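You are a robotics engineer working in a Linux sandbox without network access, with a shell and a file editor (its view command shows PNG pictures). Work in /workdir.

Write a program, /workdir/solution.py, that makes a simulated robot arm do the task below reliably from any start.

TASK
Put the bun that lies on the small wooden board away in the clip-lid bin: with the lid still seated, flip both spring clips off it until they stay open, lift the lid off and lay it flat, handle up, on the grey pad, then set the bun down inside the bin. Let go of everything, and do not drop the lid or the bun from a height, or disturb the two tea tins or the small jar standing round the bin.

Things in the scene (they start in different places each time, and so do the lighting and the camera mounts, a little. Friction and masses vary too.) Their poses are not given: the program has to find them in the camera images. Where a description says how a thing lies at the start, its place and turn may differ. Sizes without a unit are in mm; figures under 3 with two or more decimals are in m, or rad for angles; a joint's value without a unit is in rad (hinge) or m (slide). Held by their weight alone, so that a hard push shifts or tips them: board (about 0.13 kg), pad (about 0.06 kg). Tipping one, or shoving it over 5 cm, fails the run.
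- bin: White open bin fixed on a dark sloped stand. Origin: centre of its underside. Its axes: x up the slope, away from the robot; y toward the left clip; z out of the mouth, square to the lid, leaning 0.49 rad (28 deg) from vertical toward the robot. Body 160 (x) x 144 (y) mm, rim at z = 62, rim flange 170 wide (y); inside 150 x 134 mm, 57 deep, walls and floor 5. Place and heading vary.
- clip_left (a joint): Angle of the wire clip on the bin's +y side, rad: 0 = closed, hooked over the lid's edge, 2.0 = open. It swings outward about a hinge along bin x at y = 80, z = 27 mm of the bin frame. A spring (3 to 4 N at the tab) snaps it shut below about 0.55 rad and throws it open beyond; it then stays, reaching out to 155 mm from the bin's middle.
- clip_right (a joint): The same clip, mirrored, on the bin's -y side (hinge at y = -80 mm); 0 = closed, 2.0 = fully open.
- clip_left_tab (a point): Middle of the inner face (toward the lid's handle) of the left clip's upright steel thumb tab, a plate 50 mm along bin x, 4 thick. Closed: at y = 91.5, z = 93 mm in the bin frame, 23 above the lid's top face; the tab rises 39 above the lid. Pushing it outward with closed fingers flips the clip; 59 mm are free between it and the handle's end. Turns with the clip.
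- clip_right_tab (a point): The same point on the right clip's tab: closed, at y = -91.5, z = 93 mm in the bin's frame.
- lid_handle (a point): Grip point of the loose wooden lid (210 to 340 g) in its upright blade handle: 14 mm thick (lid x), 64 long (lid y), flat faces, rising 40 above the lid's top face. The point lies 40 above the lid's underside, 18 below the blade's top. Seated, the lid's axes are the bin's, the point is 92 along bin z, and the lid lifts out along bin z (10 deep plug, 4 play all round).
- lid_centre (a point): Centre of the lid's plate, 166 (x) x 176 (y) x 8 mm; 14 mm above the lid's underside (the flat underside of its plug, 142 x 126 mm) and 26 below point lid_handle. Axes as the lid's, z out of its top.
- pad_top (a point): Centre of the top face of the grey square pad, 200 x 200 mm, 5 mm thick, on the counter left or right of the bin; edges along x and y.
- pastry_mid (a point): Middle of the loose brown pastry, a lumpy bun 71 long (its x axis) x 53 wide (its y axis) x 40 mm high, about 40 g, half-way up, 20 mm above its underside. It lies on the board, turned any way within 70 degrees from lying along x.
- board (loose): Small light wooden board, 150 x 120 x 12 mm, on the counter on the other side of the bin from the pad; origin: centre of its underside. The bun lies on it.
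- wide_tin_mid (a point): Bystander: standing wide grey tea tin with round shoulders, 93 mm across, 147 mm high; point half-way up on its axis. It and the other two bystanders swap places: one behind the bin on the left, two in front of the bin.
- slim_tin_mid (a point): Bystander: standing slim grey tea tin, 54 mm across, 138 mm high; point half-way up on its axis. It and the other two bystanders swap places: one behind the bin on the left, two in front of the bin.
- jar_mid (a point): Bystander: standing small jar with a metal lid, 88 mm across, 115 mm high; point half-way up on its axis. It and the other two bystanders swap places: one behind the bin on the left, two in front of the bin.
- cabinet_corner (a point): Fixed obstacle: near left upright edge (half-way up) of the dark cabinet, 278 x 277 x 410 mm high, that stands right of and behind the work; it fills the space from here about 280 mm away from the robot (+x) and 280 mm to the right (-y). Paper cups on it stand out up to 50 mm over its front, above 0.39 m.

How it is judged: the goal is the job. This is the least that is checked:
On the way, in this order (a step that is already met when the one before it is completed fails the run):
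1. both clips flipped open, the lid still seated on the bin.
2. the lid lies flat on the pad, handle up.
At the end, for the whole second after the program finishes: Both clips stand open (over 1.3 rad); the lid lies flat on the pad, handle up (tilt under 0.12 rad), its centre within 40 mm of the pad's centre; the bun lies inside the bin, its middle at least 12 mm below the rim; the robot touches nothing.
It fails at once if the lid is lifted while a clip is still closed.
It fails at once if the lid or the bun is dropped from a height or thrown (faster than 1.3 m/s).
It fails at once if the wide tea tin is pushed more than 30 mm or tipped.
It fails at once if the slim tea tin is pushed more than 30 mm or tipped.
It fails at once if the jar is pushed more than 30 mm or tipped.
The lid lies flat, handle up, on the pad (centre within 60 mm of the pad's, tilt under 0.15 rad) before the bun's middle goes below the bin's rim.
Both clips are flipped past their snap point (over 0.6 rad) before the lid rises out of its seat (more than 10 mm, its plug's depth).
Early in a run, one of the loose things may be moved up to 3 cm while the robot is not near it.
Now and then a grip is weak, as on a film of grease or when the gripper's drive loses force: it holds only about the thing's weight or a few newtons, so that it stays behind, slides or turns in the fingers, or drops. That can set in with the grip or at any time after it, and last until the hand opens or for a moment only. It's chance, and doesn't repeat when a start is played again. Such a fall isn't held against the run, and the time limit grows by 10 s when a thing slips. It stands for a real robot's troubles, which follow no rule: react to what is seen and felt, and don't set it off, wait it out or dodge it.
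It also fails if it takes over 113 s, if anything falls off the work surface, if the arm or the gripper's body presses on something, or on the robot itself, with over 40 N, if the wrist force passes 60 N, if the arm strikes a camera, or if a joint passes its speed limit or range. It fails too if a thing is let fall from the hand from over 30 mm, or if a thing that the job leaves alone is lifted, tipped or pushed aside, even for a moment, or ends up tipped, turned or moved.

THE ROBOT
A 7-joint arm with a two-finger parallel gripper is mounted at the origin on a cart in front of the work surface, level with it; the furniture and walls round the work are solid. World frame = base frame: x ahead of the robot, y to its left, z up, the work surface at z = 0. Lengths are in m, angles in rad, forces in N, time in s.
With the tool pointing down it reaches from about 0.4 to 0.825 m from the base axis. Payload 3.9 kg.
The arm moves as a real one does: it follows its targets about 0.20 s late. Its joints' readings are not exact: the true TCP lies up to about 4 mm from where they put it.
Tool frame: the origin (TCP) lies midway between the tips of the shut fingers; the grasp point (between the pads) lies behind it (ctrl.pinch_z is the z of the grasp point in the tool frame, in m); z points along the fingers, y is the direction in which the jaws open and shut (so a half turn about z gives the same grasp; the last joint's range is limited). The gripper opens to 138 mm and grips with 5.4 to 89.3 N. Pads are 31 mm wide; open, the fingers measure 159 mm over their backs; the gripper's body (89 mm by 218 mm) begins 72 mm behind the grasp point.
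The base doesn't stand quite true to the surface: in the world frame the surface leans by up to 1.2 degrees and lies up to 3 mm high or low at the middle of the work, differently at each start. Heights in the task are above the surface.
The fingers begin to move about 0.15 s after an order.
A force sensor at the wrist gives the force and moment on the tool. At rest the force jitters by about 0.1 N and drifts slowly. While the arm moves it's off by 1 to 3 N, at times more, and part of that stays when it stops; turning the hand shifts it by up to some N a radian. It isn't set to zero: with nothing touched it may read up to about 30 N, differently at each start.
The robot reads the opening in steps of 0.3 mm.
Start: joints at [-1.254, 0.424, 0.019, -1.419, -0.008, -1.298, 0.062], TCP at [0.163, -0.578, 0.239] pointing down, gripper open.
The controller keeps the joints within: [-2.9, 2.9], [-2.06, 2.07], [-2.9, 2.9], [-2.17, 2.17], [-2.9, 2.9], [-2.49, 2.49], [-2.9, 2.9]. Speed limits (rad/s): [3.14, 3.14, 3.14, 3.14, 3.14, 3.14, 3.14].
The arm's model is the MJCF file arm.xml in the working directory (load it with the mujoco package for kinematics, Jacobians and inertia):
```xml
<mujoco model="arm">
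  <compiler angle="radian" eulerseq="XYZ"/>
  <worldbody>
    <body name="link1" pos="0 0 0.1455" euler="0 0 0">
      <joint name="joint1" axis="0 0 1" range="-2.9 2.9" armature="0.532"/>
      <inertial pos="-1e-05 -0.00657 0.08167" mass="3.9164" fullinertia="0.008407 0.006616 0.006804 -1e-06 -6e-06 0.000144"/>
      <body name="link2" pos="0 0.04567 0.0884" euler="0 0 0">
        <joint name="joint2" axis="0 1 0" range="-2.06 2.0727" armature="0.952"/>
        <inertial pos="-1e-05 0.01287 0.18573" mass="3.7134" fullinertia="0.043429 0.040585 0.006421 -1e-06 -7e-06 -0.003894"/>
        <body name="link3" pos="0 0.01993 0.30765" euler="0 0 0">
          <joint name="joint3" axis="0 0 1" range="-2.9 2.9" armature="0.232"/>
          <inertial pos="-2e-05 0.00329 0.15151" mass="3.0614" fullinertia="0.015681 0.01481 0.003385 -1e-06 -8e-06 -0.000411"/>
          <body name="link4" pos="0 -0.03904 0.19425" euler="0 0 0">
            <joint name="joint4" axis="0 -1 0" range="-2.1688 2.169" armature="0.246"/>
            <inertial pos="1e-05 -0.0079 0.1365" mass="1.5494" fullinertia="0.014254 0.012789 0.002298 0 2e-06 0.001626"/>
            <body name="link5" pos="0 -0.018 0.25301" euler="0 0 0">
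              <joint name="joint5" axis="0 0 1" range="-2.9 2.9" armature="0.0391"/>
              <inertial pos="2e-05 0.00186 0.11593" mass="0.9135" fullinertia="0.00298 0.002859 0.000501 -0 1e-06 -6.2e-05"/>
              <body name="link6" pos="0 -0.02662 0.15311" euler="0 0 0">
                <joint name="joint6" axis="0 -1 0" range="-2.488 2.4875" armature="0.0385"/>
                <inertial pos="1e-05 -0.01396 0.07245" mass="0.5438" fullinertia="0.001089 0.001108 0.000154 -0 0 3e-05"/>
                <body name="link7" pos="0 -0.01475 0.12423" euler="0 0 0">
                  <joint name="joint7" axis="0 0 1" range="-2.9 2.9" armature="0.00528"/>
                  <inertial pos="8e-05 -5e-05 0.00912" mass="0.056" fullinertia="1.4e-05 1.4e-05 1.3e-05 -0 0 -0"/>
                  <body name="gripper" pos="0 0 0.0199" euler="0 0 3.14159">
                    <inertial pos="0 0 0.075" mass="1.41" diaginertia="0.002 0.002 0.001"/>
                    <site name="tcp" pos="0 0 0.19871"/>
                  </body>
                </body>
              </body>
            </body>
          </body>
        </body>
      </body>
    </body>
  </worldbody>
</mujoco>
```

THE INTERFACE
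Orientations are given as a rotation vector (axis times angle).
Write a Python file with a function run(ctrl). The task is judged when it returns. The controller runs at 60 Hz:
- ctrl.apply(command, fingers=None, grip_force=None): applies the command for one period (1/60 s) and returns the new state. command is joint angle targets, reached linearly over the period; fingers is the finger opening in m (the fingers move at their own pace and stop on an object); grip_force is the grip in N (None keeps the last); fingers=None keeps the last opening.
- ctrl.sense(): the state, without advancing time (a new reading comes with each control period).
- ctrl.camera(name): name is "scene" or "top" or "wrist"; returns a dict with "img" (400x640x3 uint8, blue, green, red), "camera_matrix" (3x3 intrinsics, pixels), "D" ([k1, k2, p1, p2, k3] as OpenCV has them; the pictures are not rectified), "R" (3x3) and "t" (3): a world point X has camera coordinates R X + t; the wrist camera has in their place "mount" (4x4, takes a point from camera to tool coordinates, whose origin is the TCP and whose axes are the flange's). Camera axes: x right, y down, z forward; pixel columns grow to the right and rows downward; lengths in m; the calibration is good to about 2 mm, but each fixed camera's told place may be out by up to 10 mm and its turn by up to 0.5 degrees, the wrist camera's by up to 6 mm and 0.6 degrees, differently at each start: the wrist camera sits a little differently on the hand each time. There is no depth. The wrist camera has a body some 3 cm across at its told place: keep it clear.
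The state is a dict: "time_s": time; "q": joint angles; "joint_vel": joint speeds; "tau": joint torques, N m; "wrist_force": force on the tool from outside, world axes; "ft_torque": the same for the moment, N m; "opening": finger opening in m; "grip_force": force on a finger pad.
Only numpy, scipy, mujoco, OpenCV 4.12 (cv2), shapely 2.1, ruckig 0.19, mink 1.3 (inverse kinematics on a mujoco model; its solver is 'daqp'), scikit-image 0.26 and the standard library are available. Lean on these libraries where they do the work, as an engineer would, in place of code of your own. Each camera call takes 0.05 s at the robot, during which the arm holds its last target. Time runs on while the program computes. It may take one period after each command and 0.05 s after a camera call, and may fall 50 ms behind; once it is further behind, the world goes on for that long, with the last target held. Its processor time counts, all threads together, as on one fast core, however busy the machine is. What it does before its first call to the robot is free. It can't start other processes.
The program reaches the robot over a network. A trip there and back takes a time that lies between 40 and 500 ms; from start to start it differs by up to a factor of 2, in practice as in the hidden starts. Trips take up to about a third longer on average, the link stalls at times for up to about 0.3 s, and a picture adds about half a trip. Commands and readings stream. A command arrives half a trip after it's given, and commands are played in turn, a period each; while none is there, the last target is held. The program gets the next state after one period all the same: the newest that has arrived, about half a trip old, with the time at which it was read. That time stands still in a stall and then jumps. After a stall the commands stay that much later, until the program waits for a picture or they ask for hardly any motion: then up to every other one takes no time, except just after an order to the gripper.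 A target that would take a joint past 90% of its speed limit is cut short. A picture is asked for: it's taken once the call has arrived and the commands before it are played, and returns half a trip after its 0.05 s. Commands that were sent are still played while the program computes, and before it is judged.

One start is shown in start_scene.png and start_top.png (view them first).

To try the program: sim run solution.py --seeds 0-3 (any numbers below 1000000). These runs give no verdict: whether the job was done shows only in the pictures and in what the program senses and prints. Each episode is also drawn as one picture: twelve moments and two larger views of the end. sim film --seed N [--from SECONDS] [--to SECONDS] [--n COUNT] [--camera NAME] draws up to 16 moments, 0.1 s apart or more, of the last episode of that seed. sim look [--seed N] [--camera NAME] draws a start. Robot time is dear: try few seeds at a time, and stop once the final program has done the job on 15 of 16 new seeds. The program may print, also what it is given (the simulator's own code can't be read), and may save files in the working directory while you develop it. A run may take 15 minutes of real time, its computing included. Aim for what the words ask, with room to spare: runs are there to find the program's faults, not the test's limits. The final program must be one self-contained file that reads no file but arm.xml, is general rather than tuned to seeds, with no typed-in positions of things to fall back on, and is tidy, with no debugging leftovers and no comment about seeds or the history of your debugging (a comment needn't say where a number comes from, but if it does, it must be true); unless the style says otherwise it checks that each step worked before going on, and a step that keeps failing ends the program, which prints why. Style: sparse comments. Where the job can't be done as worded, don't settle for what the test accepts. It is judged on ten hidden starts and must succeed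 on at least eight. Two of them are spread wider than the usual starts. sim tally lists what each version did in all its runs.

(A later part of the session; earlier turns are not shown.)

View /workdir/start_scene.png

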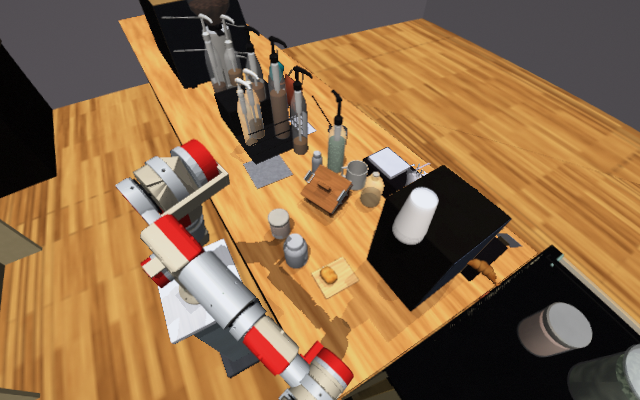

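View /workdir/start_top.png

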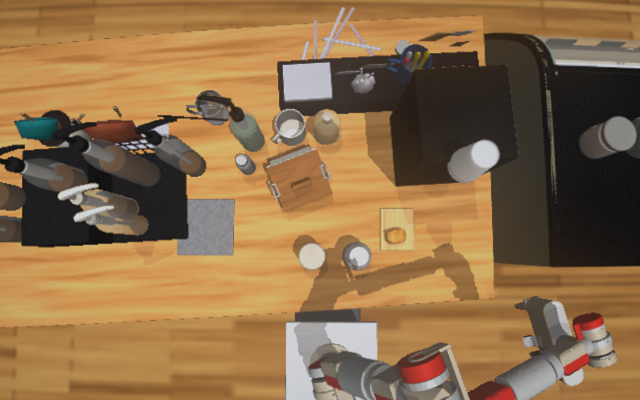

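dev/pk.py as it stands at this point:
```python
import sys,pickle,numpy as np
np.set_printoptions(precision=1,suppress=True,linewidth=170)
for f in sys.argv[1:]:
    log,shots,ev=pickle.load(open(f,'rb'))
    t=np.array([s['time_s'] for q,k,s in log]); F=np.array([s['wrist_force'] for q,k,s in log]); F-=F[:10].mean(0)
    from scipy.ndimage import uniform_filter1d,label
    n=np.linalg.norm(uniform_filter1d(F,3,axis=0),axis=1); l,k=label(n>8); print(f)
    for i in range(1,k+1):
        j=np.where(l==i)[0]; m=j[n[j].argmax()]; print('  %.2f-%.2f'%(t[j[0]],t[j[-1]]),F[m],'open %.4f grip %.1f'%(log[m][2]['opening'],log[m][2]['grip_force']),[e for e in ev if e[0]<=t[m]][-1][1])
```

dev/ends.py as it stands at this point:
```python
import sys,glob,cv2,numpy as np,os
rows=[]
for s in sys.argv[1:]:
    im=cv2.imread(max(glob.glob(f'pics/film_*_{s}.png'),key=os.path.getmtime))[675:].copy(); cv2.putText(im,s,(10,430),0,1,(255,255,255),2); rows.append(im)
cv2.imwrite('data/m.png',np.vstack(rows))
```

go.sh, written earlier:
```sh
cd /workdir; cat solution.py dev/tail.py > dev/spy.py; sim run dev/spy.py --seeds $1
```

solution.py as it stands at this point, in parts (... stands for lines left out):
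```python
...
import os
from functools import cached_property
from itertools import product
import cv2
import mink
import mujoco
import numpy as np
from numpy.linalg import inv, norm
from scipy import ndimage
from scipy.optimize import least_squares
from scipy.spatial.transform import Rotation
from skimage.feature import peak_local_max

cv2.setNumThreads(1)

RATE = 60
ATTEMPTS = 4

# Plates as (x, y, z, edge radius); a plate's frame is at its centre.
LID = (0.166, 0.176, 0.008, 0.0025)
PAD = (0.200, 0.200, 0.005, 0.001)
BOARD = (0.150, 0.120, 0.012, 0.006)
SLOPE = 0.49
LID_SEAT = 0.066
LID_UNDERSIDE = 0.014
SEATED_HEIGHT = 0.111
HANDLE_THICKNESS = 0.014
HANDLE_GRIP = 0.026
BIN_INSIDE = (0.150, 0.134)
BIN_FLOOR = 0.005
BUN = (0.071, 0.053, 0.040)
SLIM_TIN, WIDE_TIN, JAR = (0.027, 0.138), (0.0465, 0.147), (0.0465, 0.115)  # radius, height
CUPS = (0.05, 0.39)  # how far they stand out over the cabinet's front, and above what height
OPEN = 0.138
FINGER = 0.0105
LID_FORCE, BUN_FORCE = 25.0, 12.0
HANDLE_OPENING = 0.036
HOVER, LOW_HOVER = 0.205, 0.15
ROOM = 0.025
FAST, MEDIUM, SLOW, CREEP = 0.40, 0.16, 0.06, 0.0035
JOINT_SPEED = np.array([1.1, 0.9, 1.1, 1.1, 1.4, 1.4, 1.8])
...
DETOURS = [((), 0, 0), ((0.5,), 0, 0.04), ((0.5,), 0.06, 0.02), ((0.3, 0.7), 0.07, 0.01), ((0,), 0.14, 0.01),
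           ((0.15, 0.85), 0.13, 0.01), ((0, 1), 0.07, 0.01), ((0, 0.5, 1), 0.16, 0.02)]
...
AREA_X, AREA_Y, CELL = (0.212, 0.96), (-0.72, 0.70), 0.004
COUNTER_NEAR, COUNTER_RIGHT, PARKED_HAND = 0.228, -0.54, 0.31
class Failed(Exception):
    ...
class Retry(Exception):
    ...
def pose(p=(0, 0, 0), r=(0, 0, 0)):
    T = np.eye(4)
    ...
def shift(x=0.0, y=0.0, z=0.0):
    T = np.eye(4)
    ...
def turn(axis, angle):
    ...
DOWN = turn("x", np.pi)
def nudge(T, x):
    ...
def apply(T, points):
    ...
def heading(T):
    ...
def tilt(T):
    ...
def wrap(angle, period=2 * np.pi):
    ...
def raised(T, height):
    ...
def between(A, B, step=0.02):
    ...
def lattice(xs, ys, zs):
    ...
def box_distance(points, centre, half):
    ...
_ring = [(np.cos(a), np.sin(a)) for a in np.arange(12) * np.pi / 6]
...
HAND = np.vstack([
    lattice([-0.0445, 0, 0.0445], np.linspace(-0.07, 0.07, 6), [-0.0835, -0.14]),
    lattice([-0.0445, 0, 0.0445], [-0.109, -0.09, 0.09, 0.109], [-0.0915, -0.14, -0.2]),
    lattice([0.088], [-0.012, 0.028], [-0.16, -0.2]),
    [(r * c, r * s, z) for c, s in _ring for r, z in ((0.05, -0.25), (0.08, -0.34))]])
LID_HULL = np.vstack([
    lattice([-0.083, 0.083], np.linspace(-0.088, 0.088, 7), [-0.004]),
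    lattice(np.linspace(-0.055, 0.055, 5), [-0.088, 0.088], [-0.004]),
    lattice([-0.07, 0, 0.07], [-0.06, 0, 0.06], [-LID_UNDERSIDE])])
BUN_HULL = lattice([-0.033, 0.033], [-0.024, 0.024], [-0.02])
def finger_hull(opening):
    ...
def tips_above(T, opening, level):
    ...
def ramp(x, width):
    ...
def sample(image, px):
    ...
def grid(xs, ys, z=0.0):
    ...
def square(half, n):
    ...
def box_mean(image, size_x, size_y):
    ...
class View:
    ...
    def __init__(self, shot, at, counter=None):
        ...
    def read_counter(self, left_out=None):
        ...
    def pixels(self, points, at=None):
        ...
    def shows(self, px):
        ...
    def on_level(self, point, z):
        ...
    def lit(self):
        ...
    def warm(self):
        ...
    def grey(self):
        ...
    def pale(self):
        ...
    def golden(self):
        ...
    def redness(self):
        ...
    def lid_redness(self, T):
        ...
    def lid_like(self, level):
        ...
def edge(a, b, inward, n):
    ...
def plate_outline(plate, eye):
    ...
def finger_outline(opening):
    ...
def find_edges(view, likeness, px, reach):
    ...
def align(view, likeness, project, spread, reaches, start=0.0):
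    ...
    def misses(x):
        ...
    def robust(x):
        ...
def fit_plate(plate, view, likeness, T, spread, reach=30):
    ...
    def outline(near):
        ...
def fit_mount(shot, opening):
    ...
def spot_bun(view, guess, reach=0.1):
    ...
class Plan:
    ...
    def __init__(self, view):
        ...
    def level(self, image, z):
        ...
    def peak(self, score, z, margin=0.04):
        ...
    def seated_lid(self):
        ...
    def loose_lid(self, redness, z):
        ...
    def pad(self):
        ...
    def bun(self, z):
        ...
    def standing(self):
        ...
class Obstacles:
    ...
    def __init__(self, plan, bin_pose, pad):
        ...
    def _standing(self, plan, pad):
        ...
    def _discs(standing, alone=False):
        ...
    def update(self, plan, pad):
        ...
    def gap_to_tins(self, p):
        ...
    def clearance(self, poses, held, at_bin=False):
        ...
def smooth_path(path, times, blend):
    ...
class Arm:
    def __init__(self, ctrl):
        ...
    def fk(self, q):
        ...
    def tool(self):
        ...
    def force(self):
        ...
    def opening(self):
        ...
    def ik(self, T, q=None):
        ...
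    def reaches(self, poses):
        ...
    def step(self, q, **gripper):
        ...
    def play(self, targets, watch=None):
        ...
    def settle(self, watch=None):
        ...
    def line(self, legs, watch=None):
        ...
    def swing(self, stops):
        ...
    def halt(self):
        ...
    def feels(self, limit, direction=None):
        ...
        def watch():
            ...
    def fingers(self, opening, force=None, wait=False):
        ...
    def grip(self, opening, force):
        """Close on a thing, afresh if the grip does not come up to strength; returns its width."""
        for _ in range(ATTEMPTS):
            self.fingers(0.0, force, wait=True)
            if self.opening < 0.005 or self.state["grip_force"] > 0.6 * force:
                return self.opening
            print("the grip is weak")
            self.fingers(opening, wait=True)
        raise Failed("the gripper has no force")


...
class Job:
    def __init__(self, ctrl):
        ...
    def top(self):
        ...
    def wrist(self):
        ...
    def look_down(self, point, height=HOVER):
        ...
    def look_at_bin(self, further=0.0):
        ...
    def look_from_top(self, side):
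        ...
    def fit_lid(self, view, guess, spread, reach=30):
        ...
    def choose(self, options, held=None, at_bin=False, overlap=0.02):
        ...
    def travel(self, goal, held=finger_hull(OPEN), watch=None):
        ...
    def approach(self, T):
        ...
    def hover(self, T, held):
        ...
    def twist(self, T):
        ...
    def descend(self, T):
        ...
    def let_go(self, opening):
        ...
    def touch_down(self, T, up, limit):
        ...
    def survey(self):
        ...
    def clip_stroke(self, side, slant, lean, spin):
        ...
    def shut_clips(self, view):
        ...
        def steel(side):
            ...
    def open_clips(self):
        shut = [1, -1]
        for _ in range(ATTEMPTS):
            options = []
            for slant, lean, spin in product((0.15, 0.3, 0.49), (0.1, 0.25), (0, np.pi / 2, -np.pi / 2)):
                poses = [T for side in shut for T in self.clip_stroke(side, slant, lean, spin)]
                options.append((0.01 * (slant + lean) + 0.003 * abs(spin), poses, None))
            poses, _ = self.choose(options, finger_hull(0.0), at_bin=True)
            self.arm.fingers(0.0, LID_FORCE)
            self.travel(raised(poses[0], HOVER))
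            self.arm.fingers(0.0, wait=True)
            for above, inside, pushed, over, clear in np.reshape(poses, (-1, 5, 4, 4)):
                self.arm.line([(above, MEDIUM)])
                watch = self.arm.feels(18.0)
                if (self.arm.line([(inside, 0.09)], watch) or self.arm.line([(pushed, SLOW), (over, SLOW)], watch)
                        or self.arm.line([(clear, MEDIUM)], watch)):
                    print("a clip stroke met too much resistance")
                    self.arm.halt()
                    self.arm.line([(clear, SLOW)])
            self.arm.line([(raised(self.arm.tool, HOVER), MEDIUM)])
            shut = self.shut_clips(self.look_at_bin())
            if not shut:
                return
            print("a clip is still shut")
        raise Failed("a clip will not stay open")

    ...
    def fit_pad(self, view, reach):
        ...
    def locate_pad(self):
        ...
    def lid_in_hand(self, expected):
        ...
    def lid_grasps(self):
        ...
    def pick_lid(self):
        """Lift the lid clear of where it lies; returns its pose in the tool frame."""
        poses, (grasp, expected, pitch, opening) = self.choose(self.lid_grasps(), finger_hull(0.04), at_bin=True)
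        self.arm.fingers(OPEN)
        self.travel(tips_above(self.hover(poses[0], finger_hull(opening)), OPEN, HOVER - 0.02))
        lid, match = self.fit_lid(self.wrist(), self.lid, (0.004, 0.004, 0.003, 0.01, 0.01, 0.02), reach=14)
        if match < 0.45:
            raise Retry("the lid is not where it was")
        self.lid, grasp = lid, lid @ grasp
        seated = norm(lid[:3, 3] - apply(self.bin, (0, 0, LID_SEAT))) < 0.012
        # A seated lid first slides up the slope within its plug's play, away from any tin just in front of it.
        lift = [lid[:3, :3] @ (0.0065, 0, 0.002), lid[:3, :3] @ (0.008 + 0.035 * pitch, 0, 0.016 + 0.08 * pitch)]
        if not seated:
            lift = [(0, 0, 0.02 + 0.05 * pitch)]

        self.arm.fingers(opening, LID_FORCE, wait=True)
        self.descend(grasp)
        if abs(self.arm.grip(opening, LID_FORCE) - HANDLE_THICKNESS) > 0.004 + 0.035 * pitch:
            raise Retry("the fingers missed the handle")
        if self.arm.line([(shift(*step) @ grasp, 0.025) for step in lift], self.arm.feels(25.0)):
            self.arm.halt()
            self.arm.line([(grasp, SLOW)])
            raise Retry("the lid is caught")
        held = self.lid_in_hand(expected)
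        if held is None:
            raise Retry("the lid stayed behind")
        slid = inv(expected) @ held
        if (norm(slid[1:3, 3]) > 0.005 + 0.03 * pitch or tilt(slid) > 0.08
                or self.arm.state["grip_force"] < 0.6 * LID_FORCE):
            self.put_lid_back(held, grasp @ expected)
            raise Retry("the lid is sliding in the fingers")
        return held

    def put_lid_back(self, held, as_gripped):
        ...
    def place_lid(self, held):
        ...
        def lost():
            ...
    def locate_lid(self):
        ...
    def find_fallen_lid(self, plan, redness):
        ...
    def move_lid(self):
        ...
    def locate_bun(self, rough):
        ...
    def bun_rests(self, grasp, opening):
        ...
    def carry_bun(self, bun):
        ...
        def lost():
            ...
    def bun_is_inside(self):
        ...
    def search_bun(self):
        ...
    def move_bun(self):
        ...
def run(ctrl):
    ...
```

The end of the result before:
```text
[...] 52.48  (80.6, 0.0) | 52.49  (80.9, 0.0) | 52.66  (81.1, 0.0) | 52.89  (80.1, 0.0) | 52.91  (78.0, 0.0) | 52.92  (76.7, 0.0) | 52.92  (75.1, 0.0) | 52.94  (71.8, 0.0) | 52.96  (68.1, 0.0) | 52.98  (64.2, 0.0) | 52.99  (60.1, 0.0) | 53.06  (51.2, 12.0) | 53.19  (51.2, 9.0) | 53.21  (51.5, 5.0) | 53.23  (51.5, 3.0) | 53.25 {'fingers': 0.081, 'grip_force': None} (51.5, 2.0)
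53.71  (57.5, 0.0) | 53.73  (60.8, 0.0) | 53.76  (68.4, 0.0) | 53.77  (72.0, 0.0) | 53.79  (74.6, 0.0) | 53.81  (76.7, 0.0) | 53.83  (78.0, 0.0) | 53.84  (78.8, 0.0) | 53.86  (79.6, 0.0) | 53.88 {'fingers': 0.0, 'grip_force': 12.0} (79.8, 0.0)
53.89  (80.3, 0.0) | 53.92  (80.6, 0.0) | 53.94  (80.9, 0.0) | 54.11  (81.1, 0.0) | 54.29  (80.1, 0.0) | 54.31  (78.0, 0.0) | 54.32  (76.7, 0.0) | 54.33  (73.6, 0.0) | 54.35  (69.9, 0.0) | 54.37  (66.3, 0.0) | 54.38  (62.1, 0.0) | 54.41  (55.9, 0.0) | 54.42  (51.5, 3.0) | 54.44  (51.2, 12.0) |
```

```bash
cd /workdir && python - <<'E'
exec(open('dev/ed.py').read())
sub("(0.0065, 0, 0.002)","(0.006, 0, 0.0045)")
sub("for step in lift], self.arm.feels(25.0)):","for step in lift], self.arm.feels(16.0, -lid[:3, 2])):")
sub("ATTEMPTS = 4\n","ATTEMPTS, REGRIPS = 4, 8\n")
sub("""        for _ in range(ATTEMPTS):
            self.fingers(0.0, force, wait=True)""","""        for _ in range(REGRIPS):
            self.fingers(0.0, force, wait=True)""")
sub("# A seated lid first slides up the slope within","# A seated lid first moves up the slope within")
save()
E
awk 'length>120{print FNR": "length}' solution.py; sed -n '/    def pick_lid/,/    def put_lid_back/p' solution.py
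mv data/run_*.pkl data/old/; sh dev/go.sh 306,404 2>&1 | cut -c1-170 | grep -E 'seed|peaks|grip|lid_in|touch|Done|Stop|the |n=420'; python dev/pk.py data/run_*.pkl; sim tally | tail -2
```

```text
    def pick_lid(self):
        """Lift the lid clear of where it lies; returns its pose in the tool frame."""
        poses, (grasp, expected, pitch, opening) = self.choose(self.lid_grasps(), finger_hull(0.04), at_bin=True)
        self.arm.fingers(OPEN)
        self.travel(tips_above(self.hover(poses[0], finger_hull(opening)), OPEN, HOVER - 0.02))
        lid, match = self.fit_lid(self.wrist(), self.lid, (0.004, 0.004, 0.003, 0.01, 0.01, 0.02), reach=14)
        if match < 0.45:
            raise Retry("the lid is not where it was")
        self.lid, grasp = lid, lid @ grasp
        seated = norm(lid[:3, 3] - apply(self.bin, (0, 0, LID_SEAT))) < 0.012
        # A seated lid first moves up the slope within its plug's play, away from any tin just in front of it.
        lift = [lid[:3, :3] @ (0.006, 0, 0.0045), lid[:3, :3] @ (0.008 + 0.035 * pitch, 0, 0.016 + 0.08 * pitch)]
        if not seated:
            lift = [(0, 0, 0.02 + 0.05 * pitch)]

        self.arm.fingers(opening, LID_FORCE, wait=True)
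        self.descend(grasp)
        if abs(self.arm.grip(opening, LID_FORCE) - HANDLE_THICKNESS) > 0.004 + 0.035 * pitch:
            raise Retry("the fingers missed the handle")
        if self.arm.line([(shift(*step) @ grasp, 0.025) for step in lift], self.arm.feels(16.0, -lid[:3, 2])):
            self.arm.halt()
            self.arm.line([(grasp, SLOW)])
            raise Retry("the lid is caught")
        held = self.lid_in_hand(expected)
        if held is None:
            raise Retry("the lid stayed behind")
        slid = inv(expected) @ held
        if (norm(slid[1:3, 3]) > 0.005 + 0.03 * pitch or tilt(slid) > 0.08
                or self.arm.state["grip_force"] < 0.6 * LID_FORCE):
            self.put_lid_back(held, grasp @ expected)
            raise Retry("the lid is sliding in the fingers")
        return held

    def put_lid_back(self, held, as_gripped):
seed 306: ran (66.57 s, 0.78 s of it while the program computed)
  peaks (forces smoothed over 0.04 s; joint_speed as a share of its limit): {'wrist_N': 7.66, 'joint_speed': 0.59}
    19.9 choose gap 0.021 n=420 tilt 0.49
    26.6 grip 0.0138 25.0
    28.6 lid_in_hand [-0.1 -1.1 -2. ] [ 0.018 -0.006  0.002]
    33.7 lid_in_hand [-0.2  0.1  0.6] [ 0.002  0.002 -0.004]
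    37.2 touch_down off 1.0
    50.2 grip 0.0517 12.0
    60.2 touch_down off -4.9
    Done: the clips are open, the lid is on the pad and the bun is in the bin.
seed 404: ran (65.89 s, 0.59 s of it while the program computed)
  peaks (forces smoothed over 0.04 s; joint_speed as a share of its limit): {'wrist_N': 15.71, 'joint_speed': 0.59}
    19.9 choose gap 0.025 n=420 tilt 0.52
    26.2 grip 0.0140 25.0
    28.2 lid_in_hand [ 0.  -0.4  0.3] [0. 0. 0.]
    33.2 lid_in_hand [ 0.   0.  -0.2] [-0.005 -0.    -0.001]
    36.8 touch_down off 0.6
    50.2 grip 0.0512 12.0
    59.9 touch_down off -2.5
    Done: the clips are open, the lid is on the pad and the bun is in the bin.
seed 306 drawn, picture: /workdir/pics/film_52_306.png
seed 404 drawn, picture: /workdir/pics/film_52_404.png
data/run_222791_1415.pkl
  26.77-26.97 [-10.7  -0.4  14.1] open 0.0140 grip 25.0 fit_plate
  36.98-37.17 [-2.2 -0.9  8.3] open 0.0140 grip 25.0 touch_down
data/run_222804_0645.pkl
  1.93-1.93 [7.9 6.4 1. ] open 0.1375 grip 0.0 choose
  2.13-2.13 [-5.2 -5.5  2.8] open 0.1375 grip 0.0 choose
  15.63-15.63 [3.  9.3 0.4] open 0.1373 grip 0.0 choose
version 18, dev/spy.py: 2 runs, on seeds 306,404; peak wrist force 16 N, highest fall 0 mm, largest shift of a thing to be left alone 2 mm
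The program as it stands hasn't run.
```

```bash
cd /workdir && sed -i 's/self.arm.feels(16.0, -lid\[:3, 2\])/self.arm.feels(22.0, -lid[:3, 2])/' solution.py && md5sum solution.py; sim run solution.py --seeds 500-503 2>&1 | cut -c1-230 | grep -v drawn; python dev/ends.py 500 501 502 503; sim tally | tail -1
```

View /workdir/data/m.png

```text
e308d87de464cb04d6868de4fce912e4  solution.py
seed 500: ran (72.68 s, 0.67 s of it while the program computed)
  peaks (forces smoothed over 0.04 s; joint_speed as a share of its limit): {'wrist_N': 8.62, 'joint_speed': 0.55}
  printed:
    Done: the clips are open, the lid is on the pad and the bun is in the bin.
seed 501: ran (67.23 s, 0.37 s of it while the program computed)
  peaks (forces smoothed over 0.04 s; joint_speed as a share of its limit): {'wrist_N': 11.89, 'joint_speed': 0.56}
  printed:
    Done: the clips are open, the lid is on the pad and the bun is in the bin.
seed 502: ran (70.37 s, 0.33 s of it while the program computed)
  peaks (forces smoothed over 0.04 s; joint_speed as a share of its limit): {'wrist_N': 5.91, 'joint_speed': 0.58}
  printed:
    Done: the clips are open, the lid is on the pad and the bun is in the bin.
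seed 503: ran (63.51 s, 0.43 s of it while the program computed)
  peaks (forces smoothed over 0.04 s; joint_speed as a share of its limit): {'wrist_N': 6.74, 'joint_speed': 0.58}
  printed:
    Done: the clips are open, the lid is on the pad and the bun is in the bin.
4 run
version 19, solution.py as it stands: 4 runs, on seeds 500-503; peak wrist force 12 N, highest fall 2 mm, largest shift of a thing to be left alone 0 mm
```

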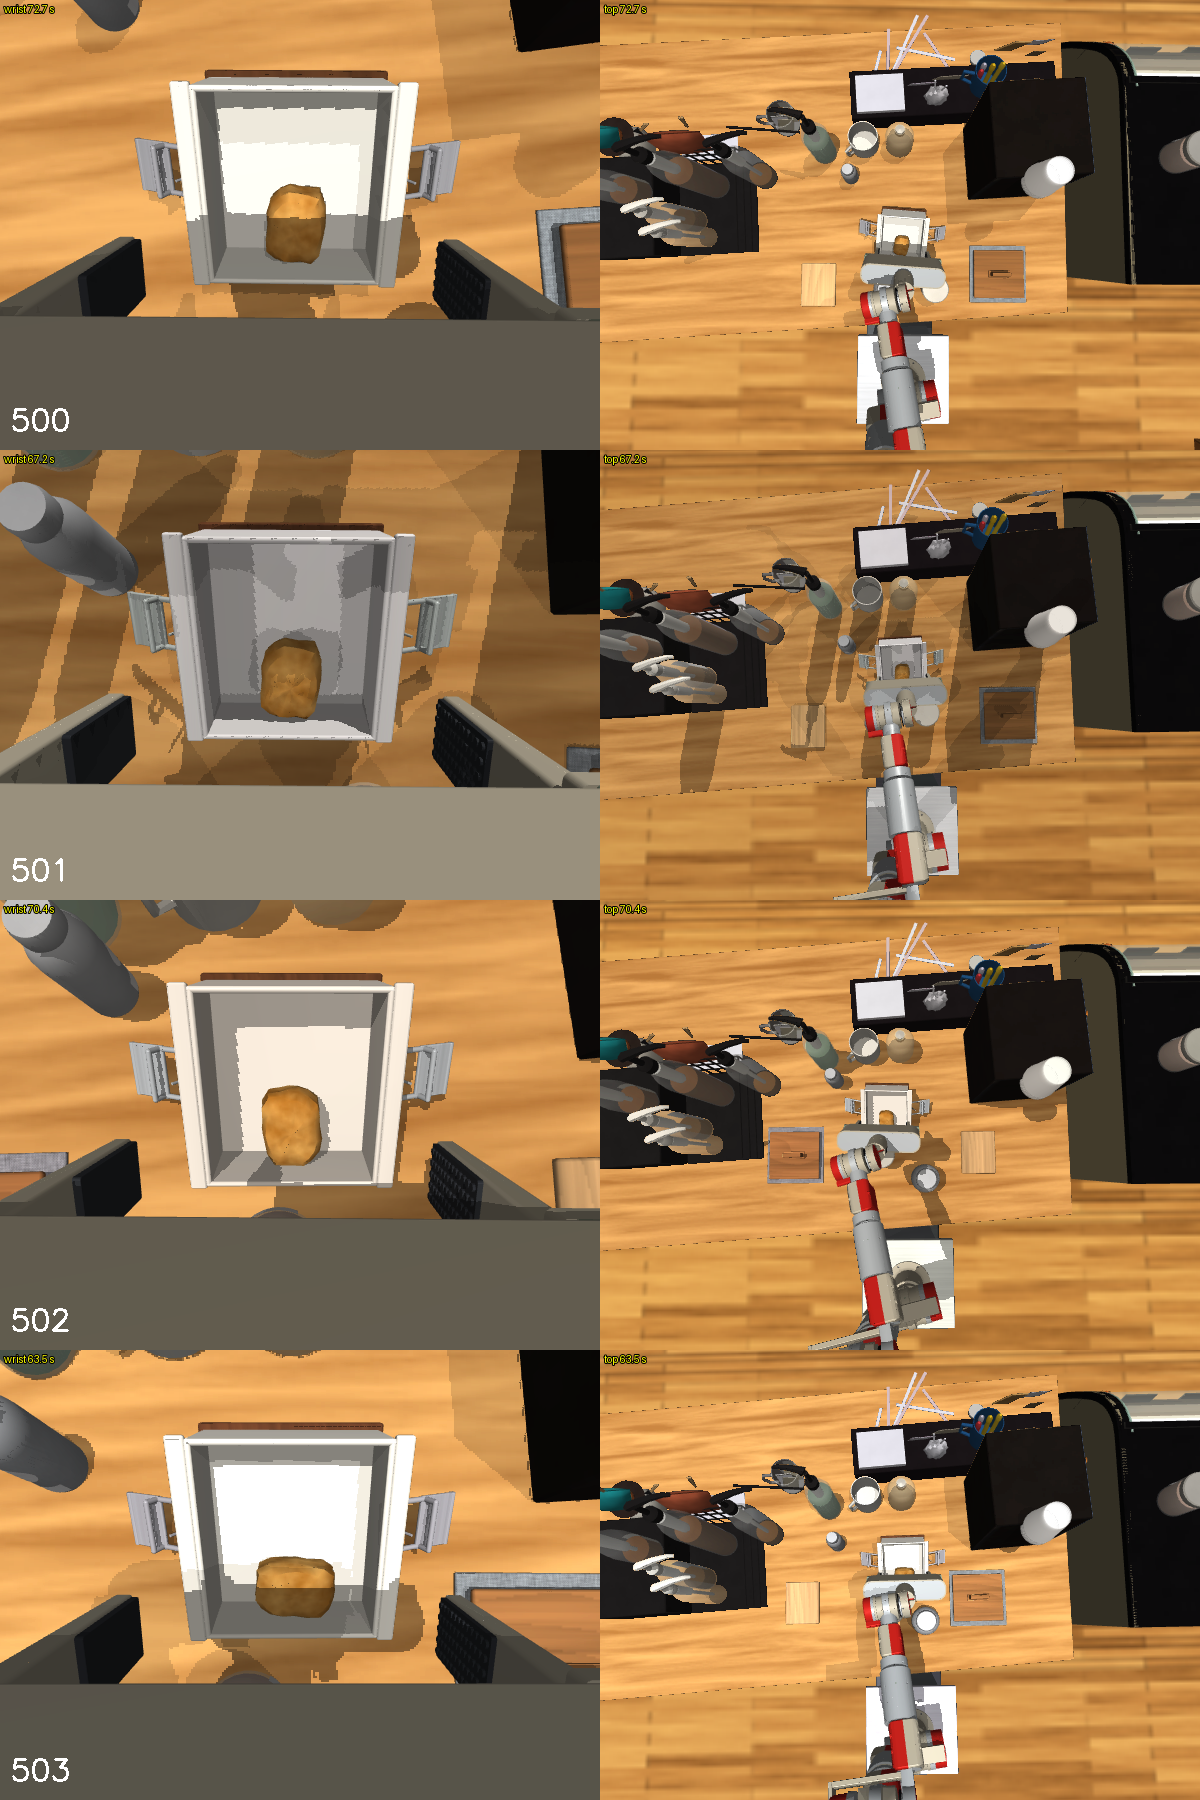

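```bash
cd /workdir && sim run solution.py --seeds 504-507 2>&1 | cut -c1-230 | grep -v drawn; python dev/ends.py 504 505 506 507; sim tally | tail -1
```

View /workdir/data/m.png

```text
seed 504: ran (63.48 s, 0.52 s of it while the program computed)
  peaks (forces smoothed over 0.04 s; joint_speed as a share of its limit): {'wrist_N': 5.61, 'joint_speed': 0.61}
  printed:
    Done: the clips are open, the lid is on the pad and the bun is in the bin.
seed 505: ran (67.77 s, 0.47 s of it while the program computed)
  peaks (forces smoothed over 0.04 s; joint_speed as a share of its limit): {'wrist_N': 7.52, 'joint_speed': 0.59}
  printed:
    Done: the clips are open, the lid is on the pad and the bun is in the bin.
seed 506: ran (66.48 s, 0.63 s of it while the program computed)
  peaks (forces smoothed over 0.04 s; joint_speed as a share of its limit): {'wrist_N': 10.41, 'joint_speed': 0.59}
  printed:
    Done: the clips are open, the lid is on the pad and the bun is in the bin.
seed 507: ran (66.13 s, 0.63 s of it while the program computed)
  peaks (forces smoothed over 0.04 s; joint_speed as a share of its limit): {'wrist_N': 20.3, 'joint_speed': 0.57}
  printed:
    Done: the clips are open, the lid is on the pad and the bun is in the bin.
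4 run
version 19, solution.py as it stands: 8 runs, on seeds 500-507; peak wrist force 20 N, highest fall 2 mm, largest shift of a thing to be left alone 0 mm
```

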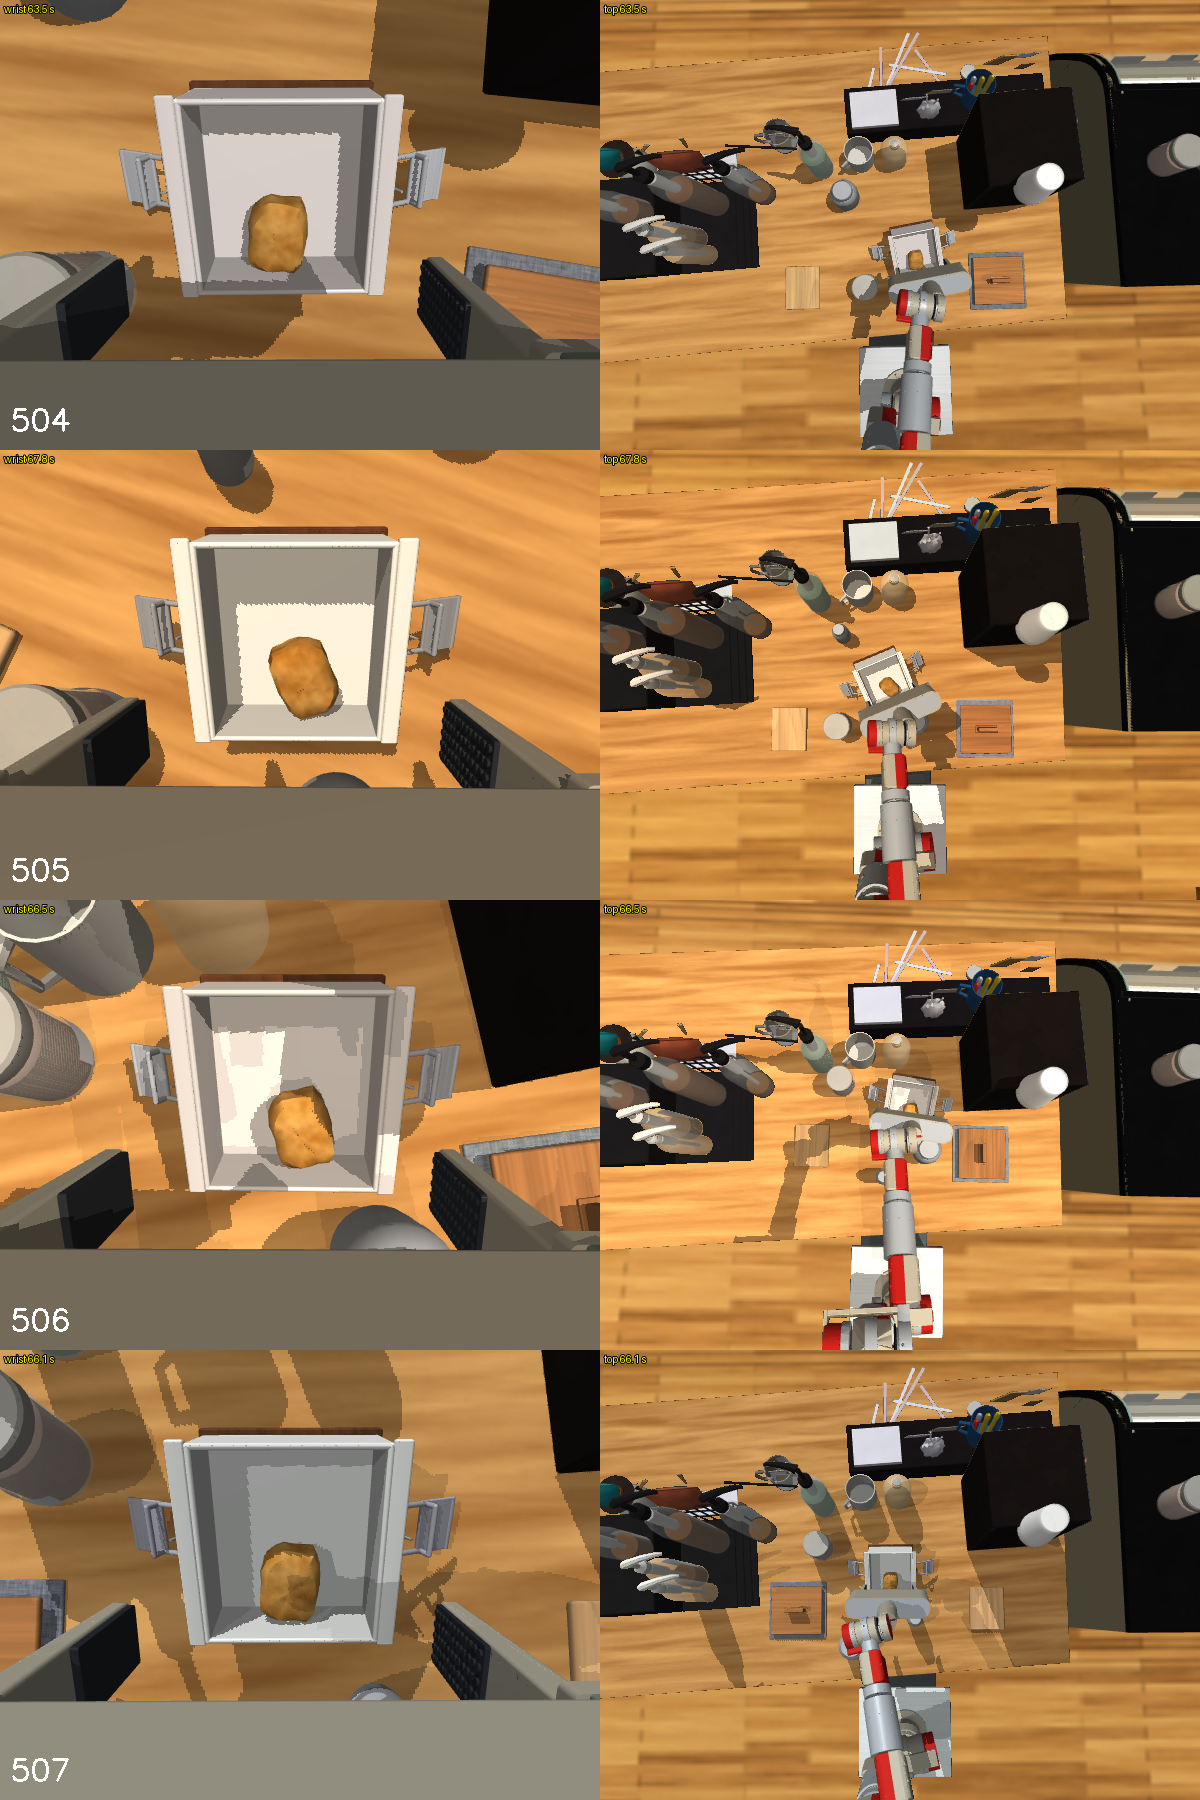

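```bash
cd /workdir && sim run solution.py --seeds 508-511 2>&1 | cut -c1-230 | grep -v drawn; python dev/ends.py 508 509 510 511; sim tally | tail -1
```

View /workdir/data/m.png

```text
seed 508: ran (69.88 s, 0.47 s of it while the program computed)
  peaks (forces smoothed over 0.04 s; joint_speed as a share of its limit): {'wrist_N': 10.18, 'joint_speed': 0.58}
  printed:
    Done: the clips are open, the lid is on the pad and the bun is in the bin.
seed 509: ran (68.61 s, 0.51 s of it while the program computed)
  peaks (forces smoothed over 0.04 s; joint_speed as a share of its limit): {'wrist_N': 8.48, 'joint_speed': 0.59}
  printed:
    Done: the clips are open, the lid is on the pad and the bun is in the bin.
seed 510: ran (67.88 s, 0.38 s of it while the program computed)
  peaks (forces smoothed over 0.04 s; joint_speed as a share of its limit): {'wrist_N': 14.49, 'joint_speed': 0.57}
  printed:
    Done: the clips are open, the lid is on the pad and the bun is in the bin.
seed 511: ran (65.97 s, 0.44 s of it while the program computed)
  peaks (forces smoothed over 0.04 s; joint_speed as a share of its limit): {'wrist_N': 8.94, 'joint_speed': 0.57}
  printed:
    Done: the clips are open, the lid is on the pad and the bun is in the bin.
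4 run
version 19, solution.py as it stands: 12 runs, on seeds 500-511; peak wrist force 20 N, highest fall 2 mm, largest shift of a thing to be left alone 0 mm
```

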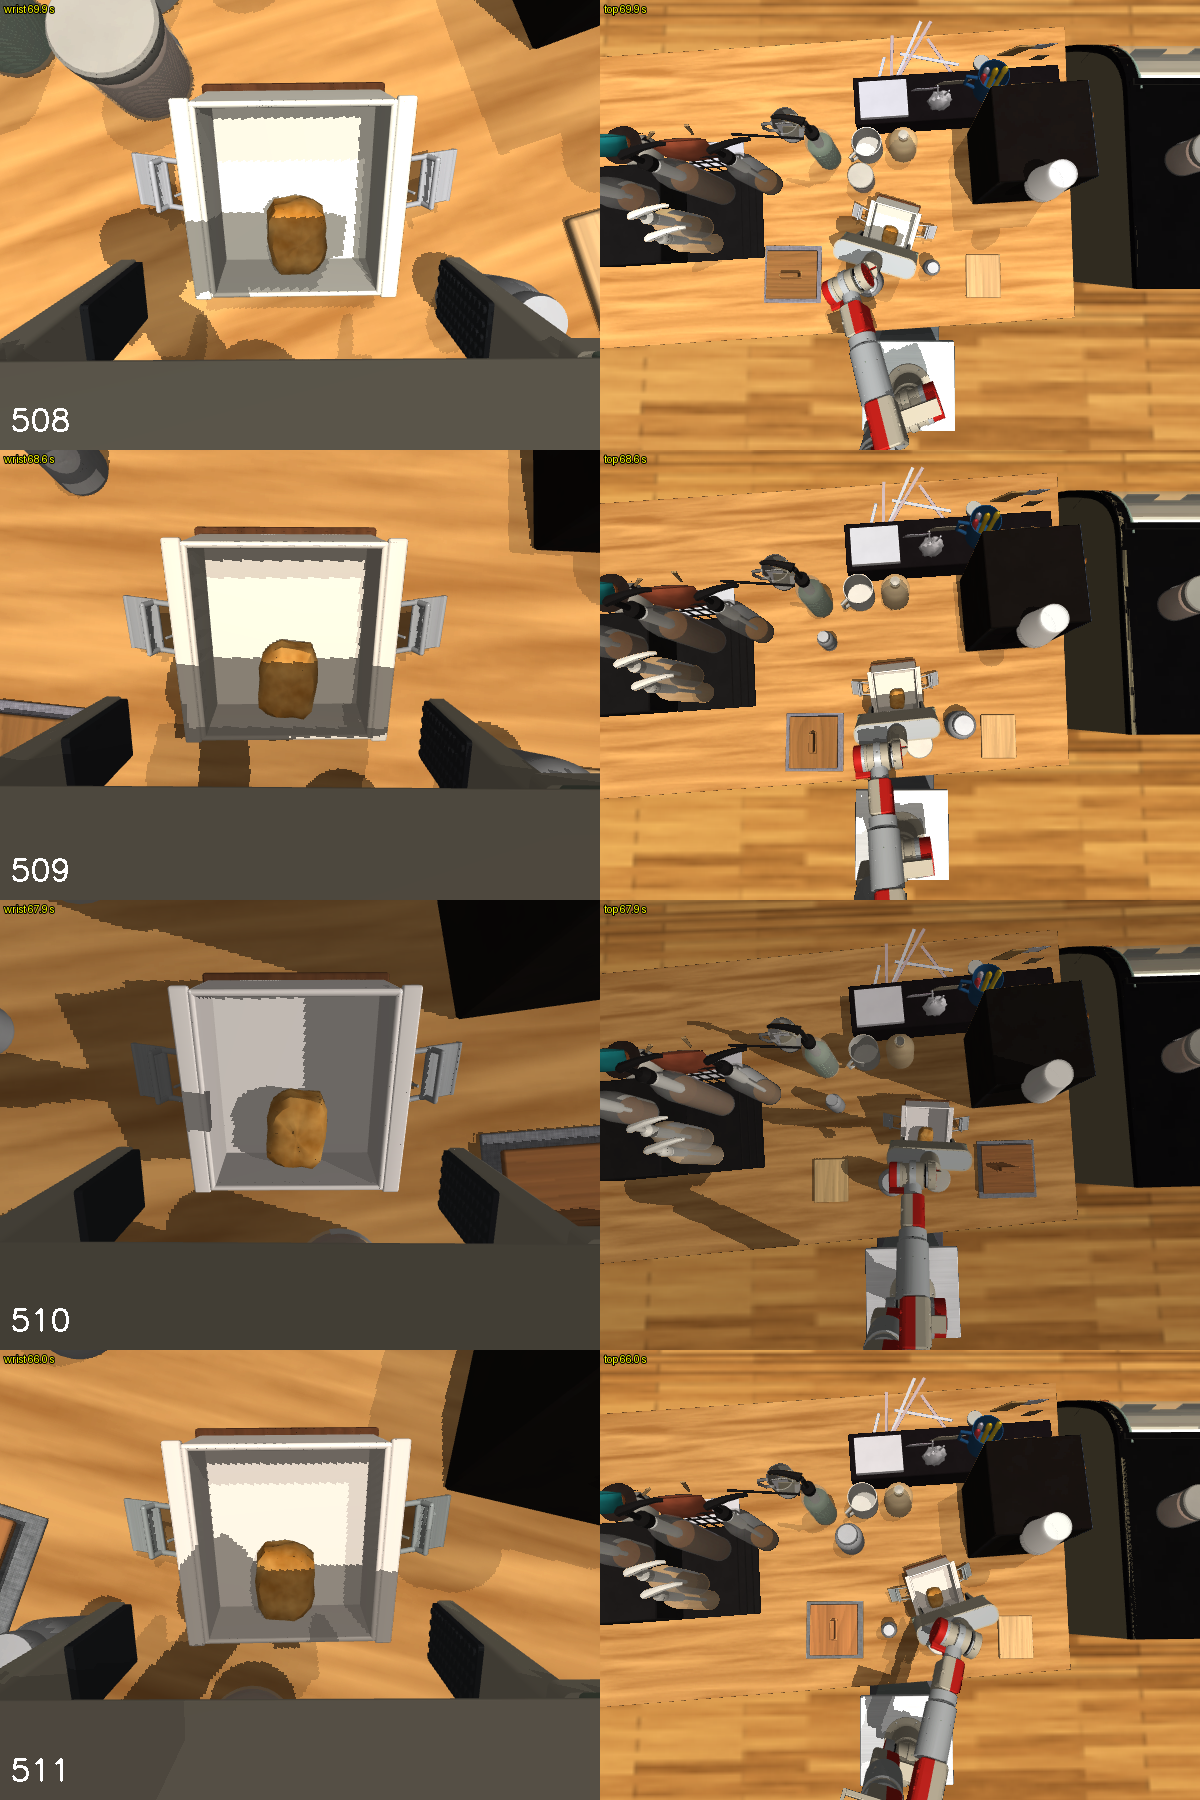

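```bash
cd /workdir && sim run solution.py --seeds 512-515 2>&1 | cut -c1-230 | grep -v drawn; python dev/ends.py 512 513 514 515; md5sum solution.py; sim tally | tail -11
```

View /workdir/data/m.png

```text
seed 512: ran (68.69 s, 0.51 s of it while the program computed)
  peaks (forces smoothed over 0.04 s; joint_speed as a share of its limit): {'wrist_N': 8.58, 'joint_speed': 0.58}
  printed:
    Done: the clips are open, the lid is on the pad and the bun is in the bin.
seed 513: ran (60.33 s, 0.46 s of it while the program computed)
  peaks (forces smoothed over 0.04 s; joint_speed as a share of its limit): {'wrist_N': 6.76, 'joint_speed': 0.57}
  printed:
    Done: the clips are open, the lid is on the pad and the bun is in the bin.
seed 514: ran (65.92 s, 0.49 s of it while the program computed)
  peaks (forces smoothed over 0.04 s; joint_speed as a share of its limit): {'wrist_N': 6.95, 'joint_speed': 0.59}
  printed:
    Done: the clips are open, the lid is on the pad and the bun is in the bin.
seed 515: ran (66.17 s, 0.47 s of it while the program computed)
  peaks (forces smoothed over 0.04 s; joint_speed as a share of its limit): {'wrist_N': 7.79, 'joint_speed': 0.51}
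  printed:
    the grip is weak
    Done: the clips are open, the lid is on the pad and the bun is in the bin.
4 run
e308d87de464cb04d6868de4fce912e4  solution.py
version 9, dev/spy.py: 1 runs, on seeds 200; peak wrist force 7 N, highest fall 4 mm, largest shift of a thing to be left alone 0 mm
version 10, dev/spy.py: 3 runs, on seeds 65,250-251; peak wrist force 42 N, highest fall 1 mm, largest shift of a thing to be left alone 0 mm
version 11, dev/spy.py: 3 runs, on seeds 75,91,250; peak wrist force 12 N, highest fall 0 mm, largest shift of a thing to be left alone 0 mm
version 12, solution.py: 8 runs, on seeds 300-307; peak wrist force 13 N, highest fall 0 mm, largest shift of a thing to be left alone 6 mm
version 13, dev/spy.py: 1 runs, on seeds 305; peak wrist force 4 N, highest fall 0 mm, largest shift of a thing to be left alone 0 mm
version 14, dev/spy.py: 2 runs, on seeds 305,404; peak wrist force 30 N, highest fall 1 mm, largest shift of a thing to be left alone 0 mm
version 15, solution.py: 8 runs, on seeds 400-407; peak wrist force 30 N, highest fall 0 mm, largest shift of a thing to be left alone 22 mm
version 16, dev/spy.py: 4 runs, on seeds 306,403-404,406; peak wrist force 21 N, highest fall 1 mm, largest shift of a thing to be left alone 5 mm
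version 17, dev/spy.py: 2 runs, on seeds 306,404; peak wrist force 24 N, highest fall 1 mm, largest shift of a thing to be left alone 1 mm
version 18, dev/spy.py: 2 runs, on seeds 306,404; peak wrist force 16 N, highest fall 0 mm, largest shift of a thing to be left alone 2 mm
version 19, solution.py as it stands: 16 runs, on seeds 500-515; peak wrist force 20 N, highest fall 2 mm, largest shift of a thing to be left alone 0 mm
```

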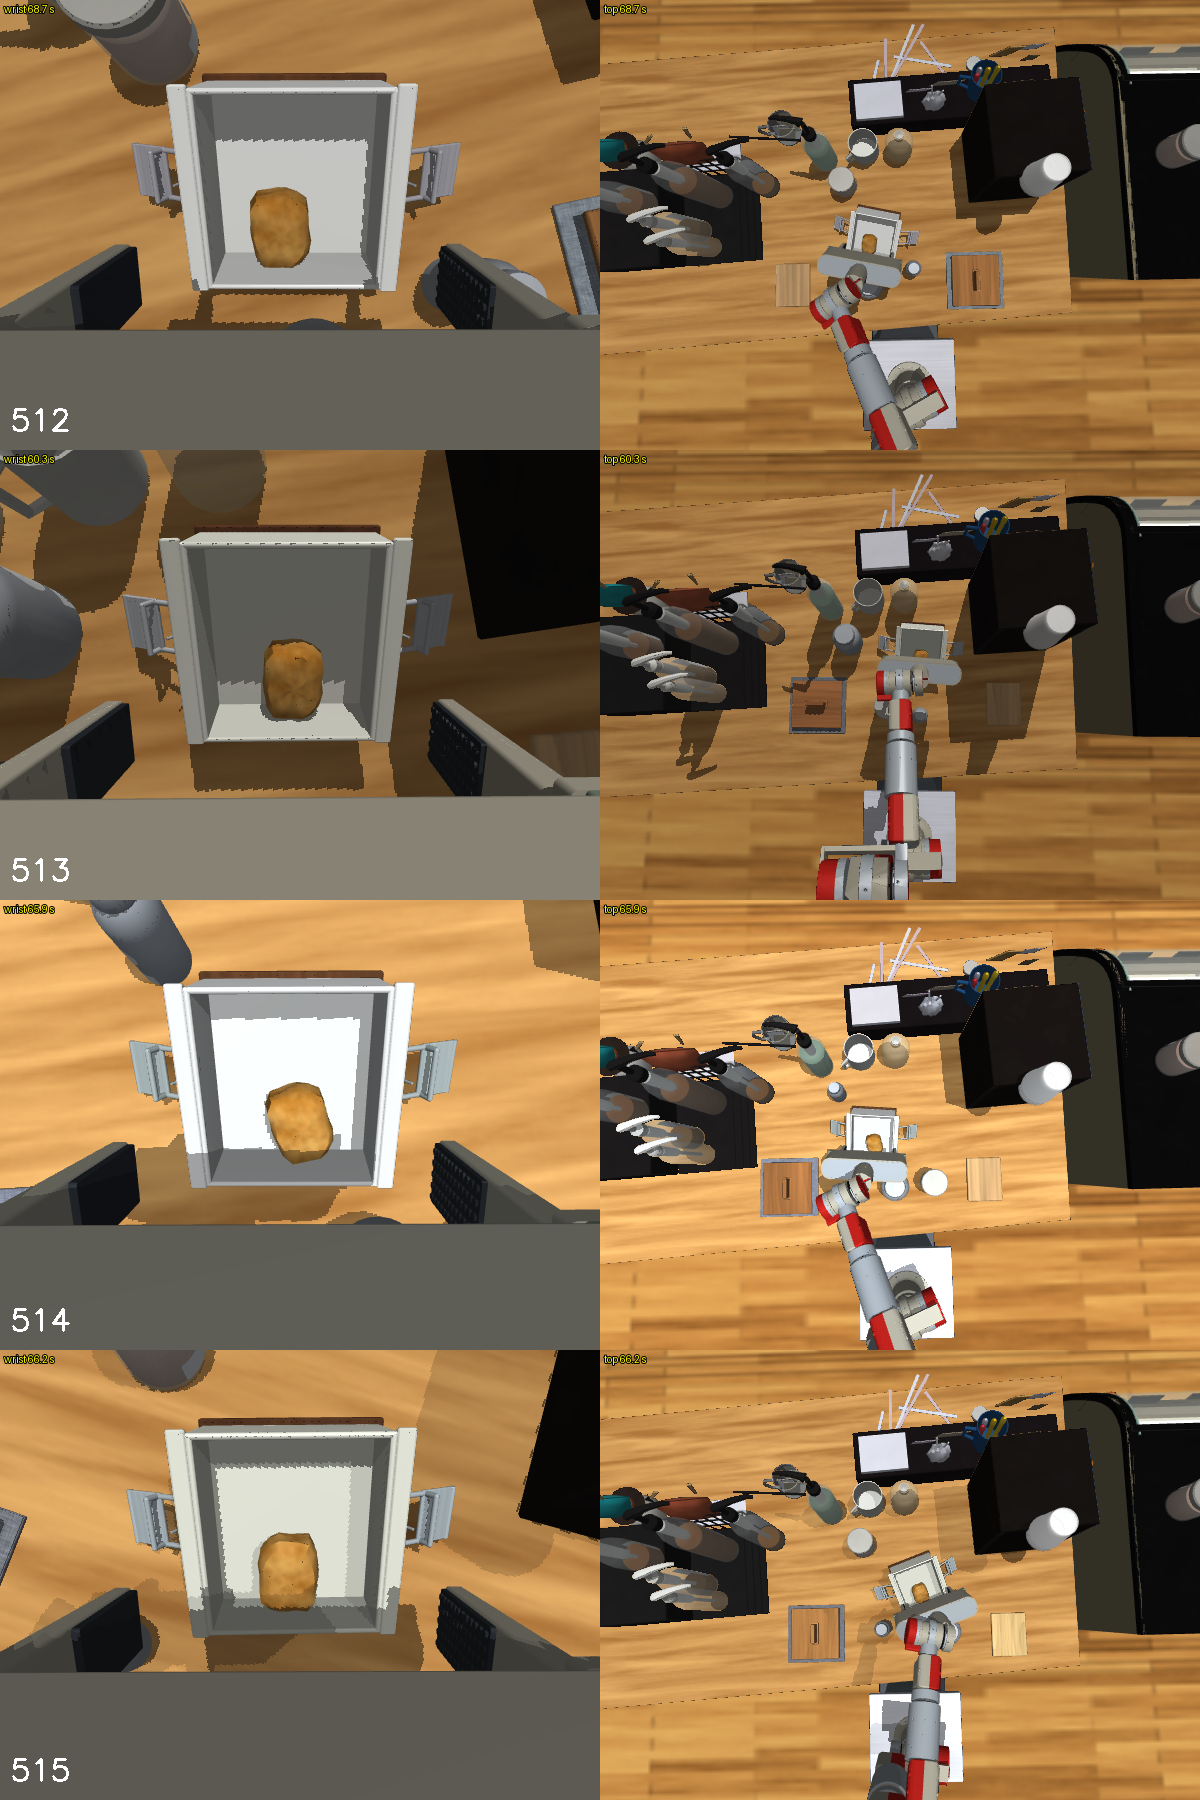

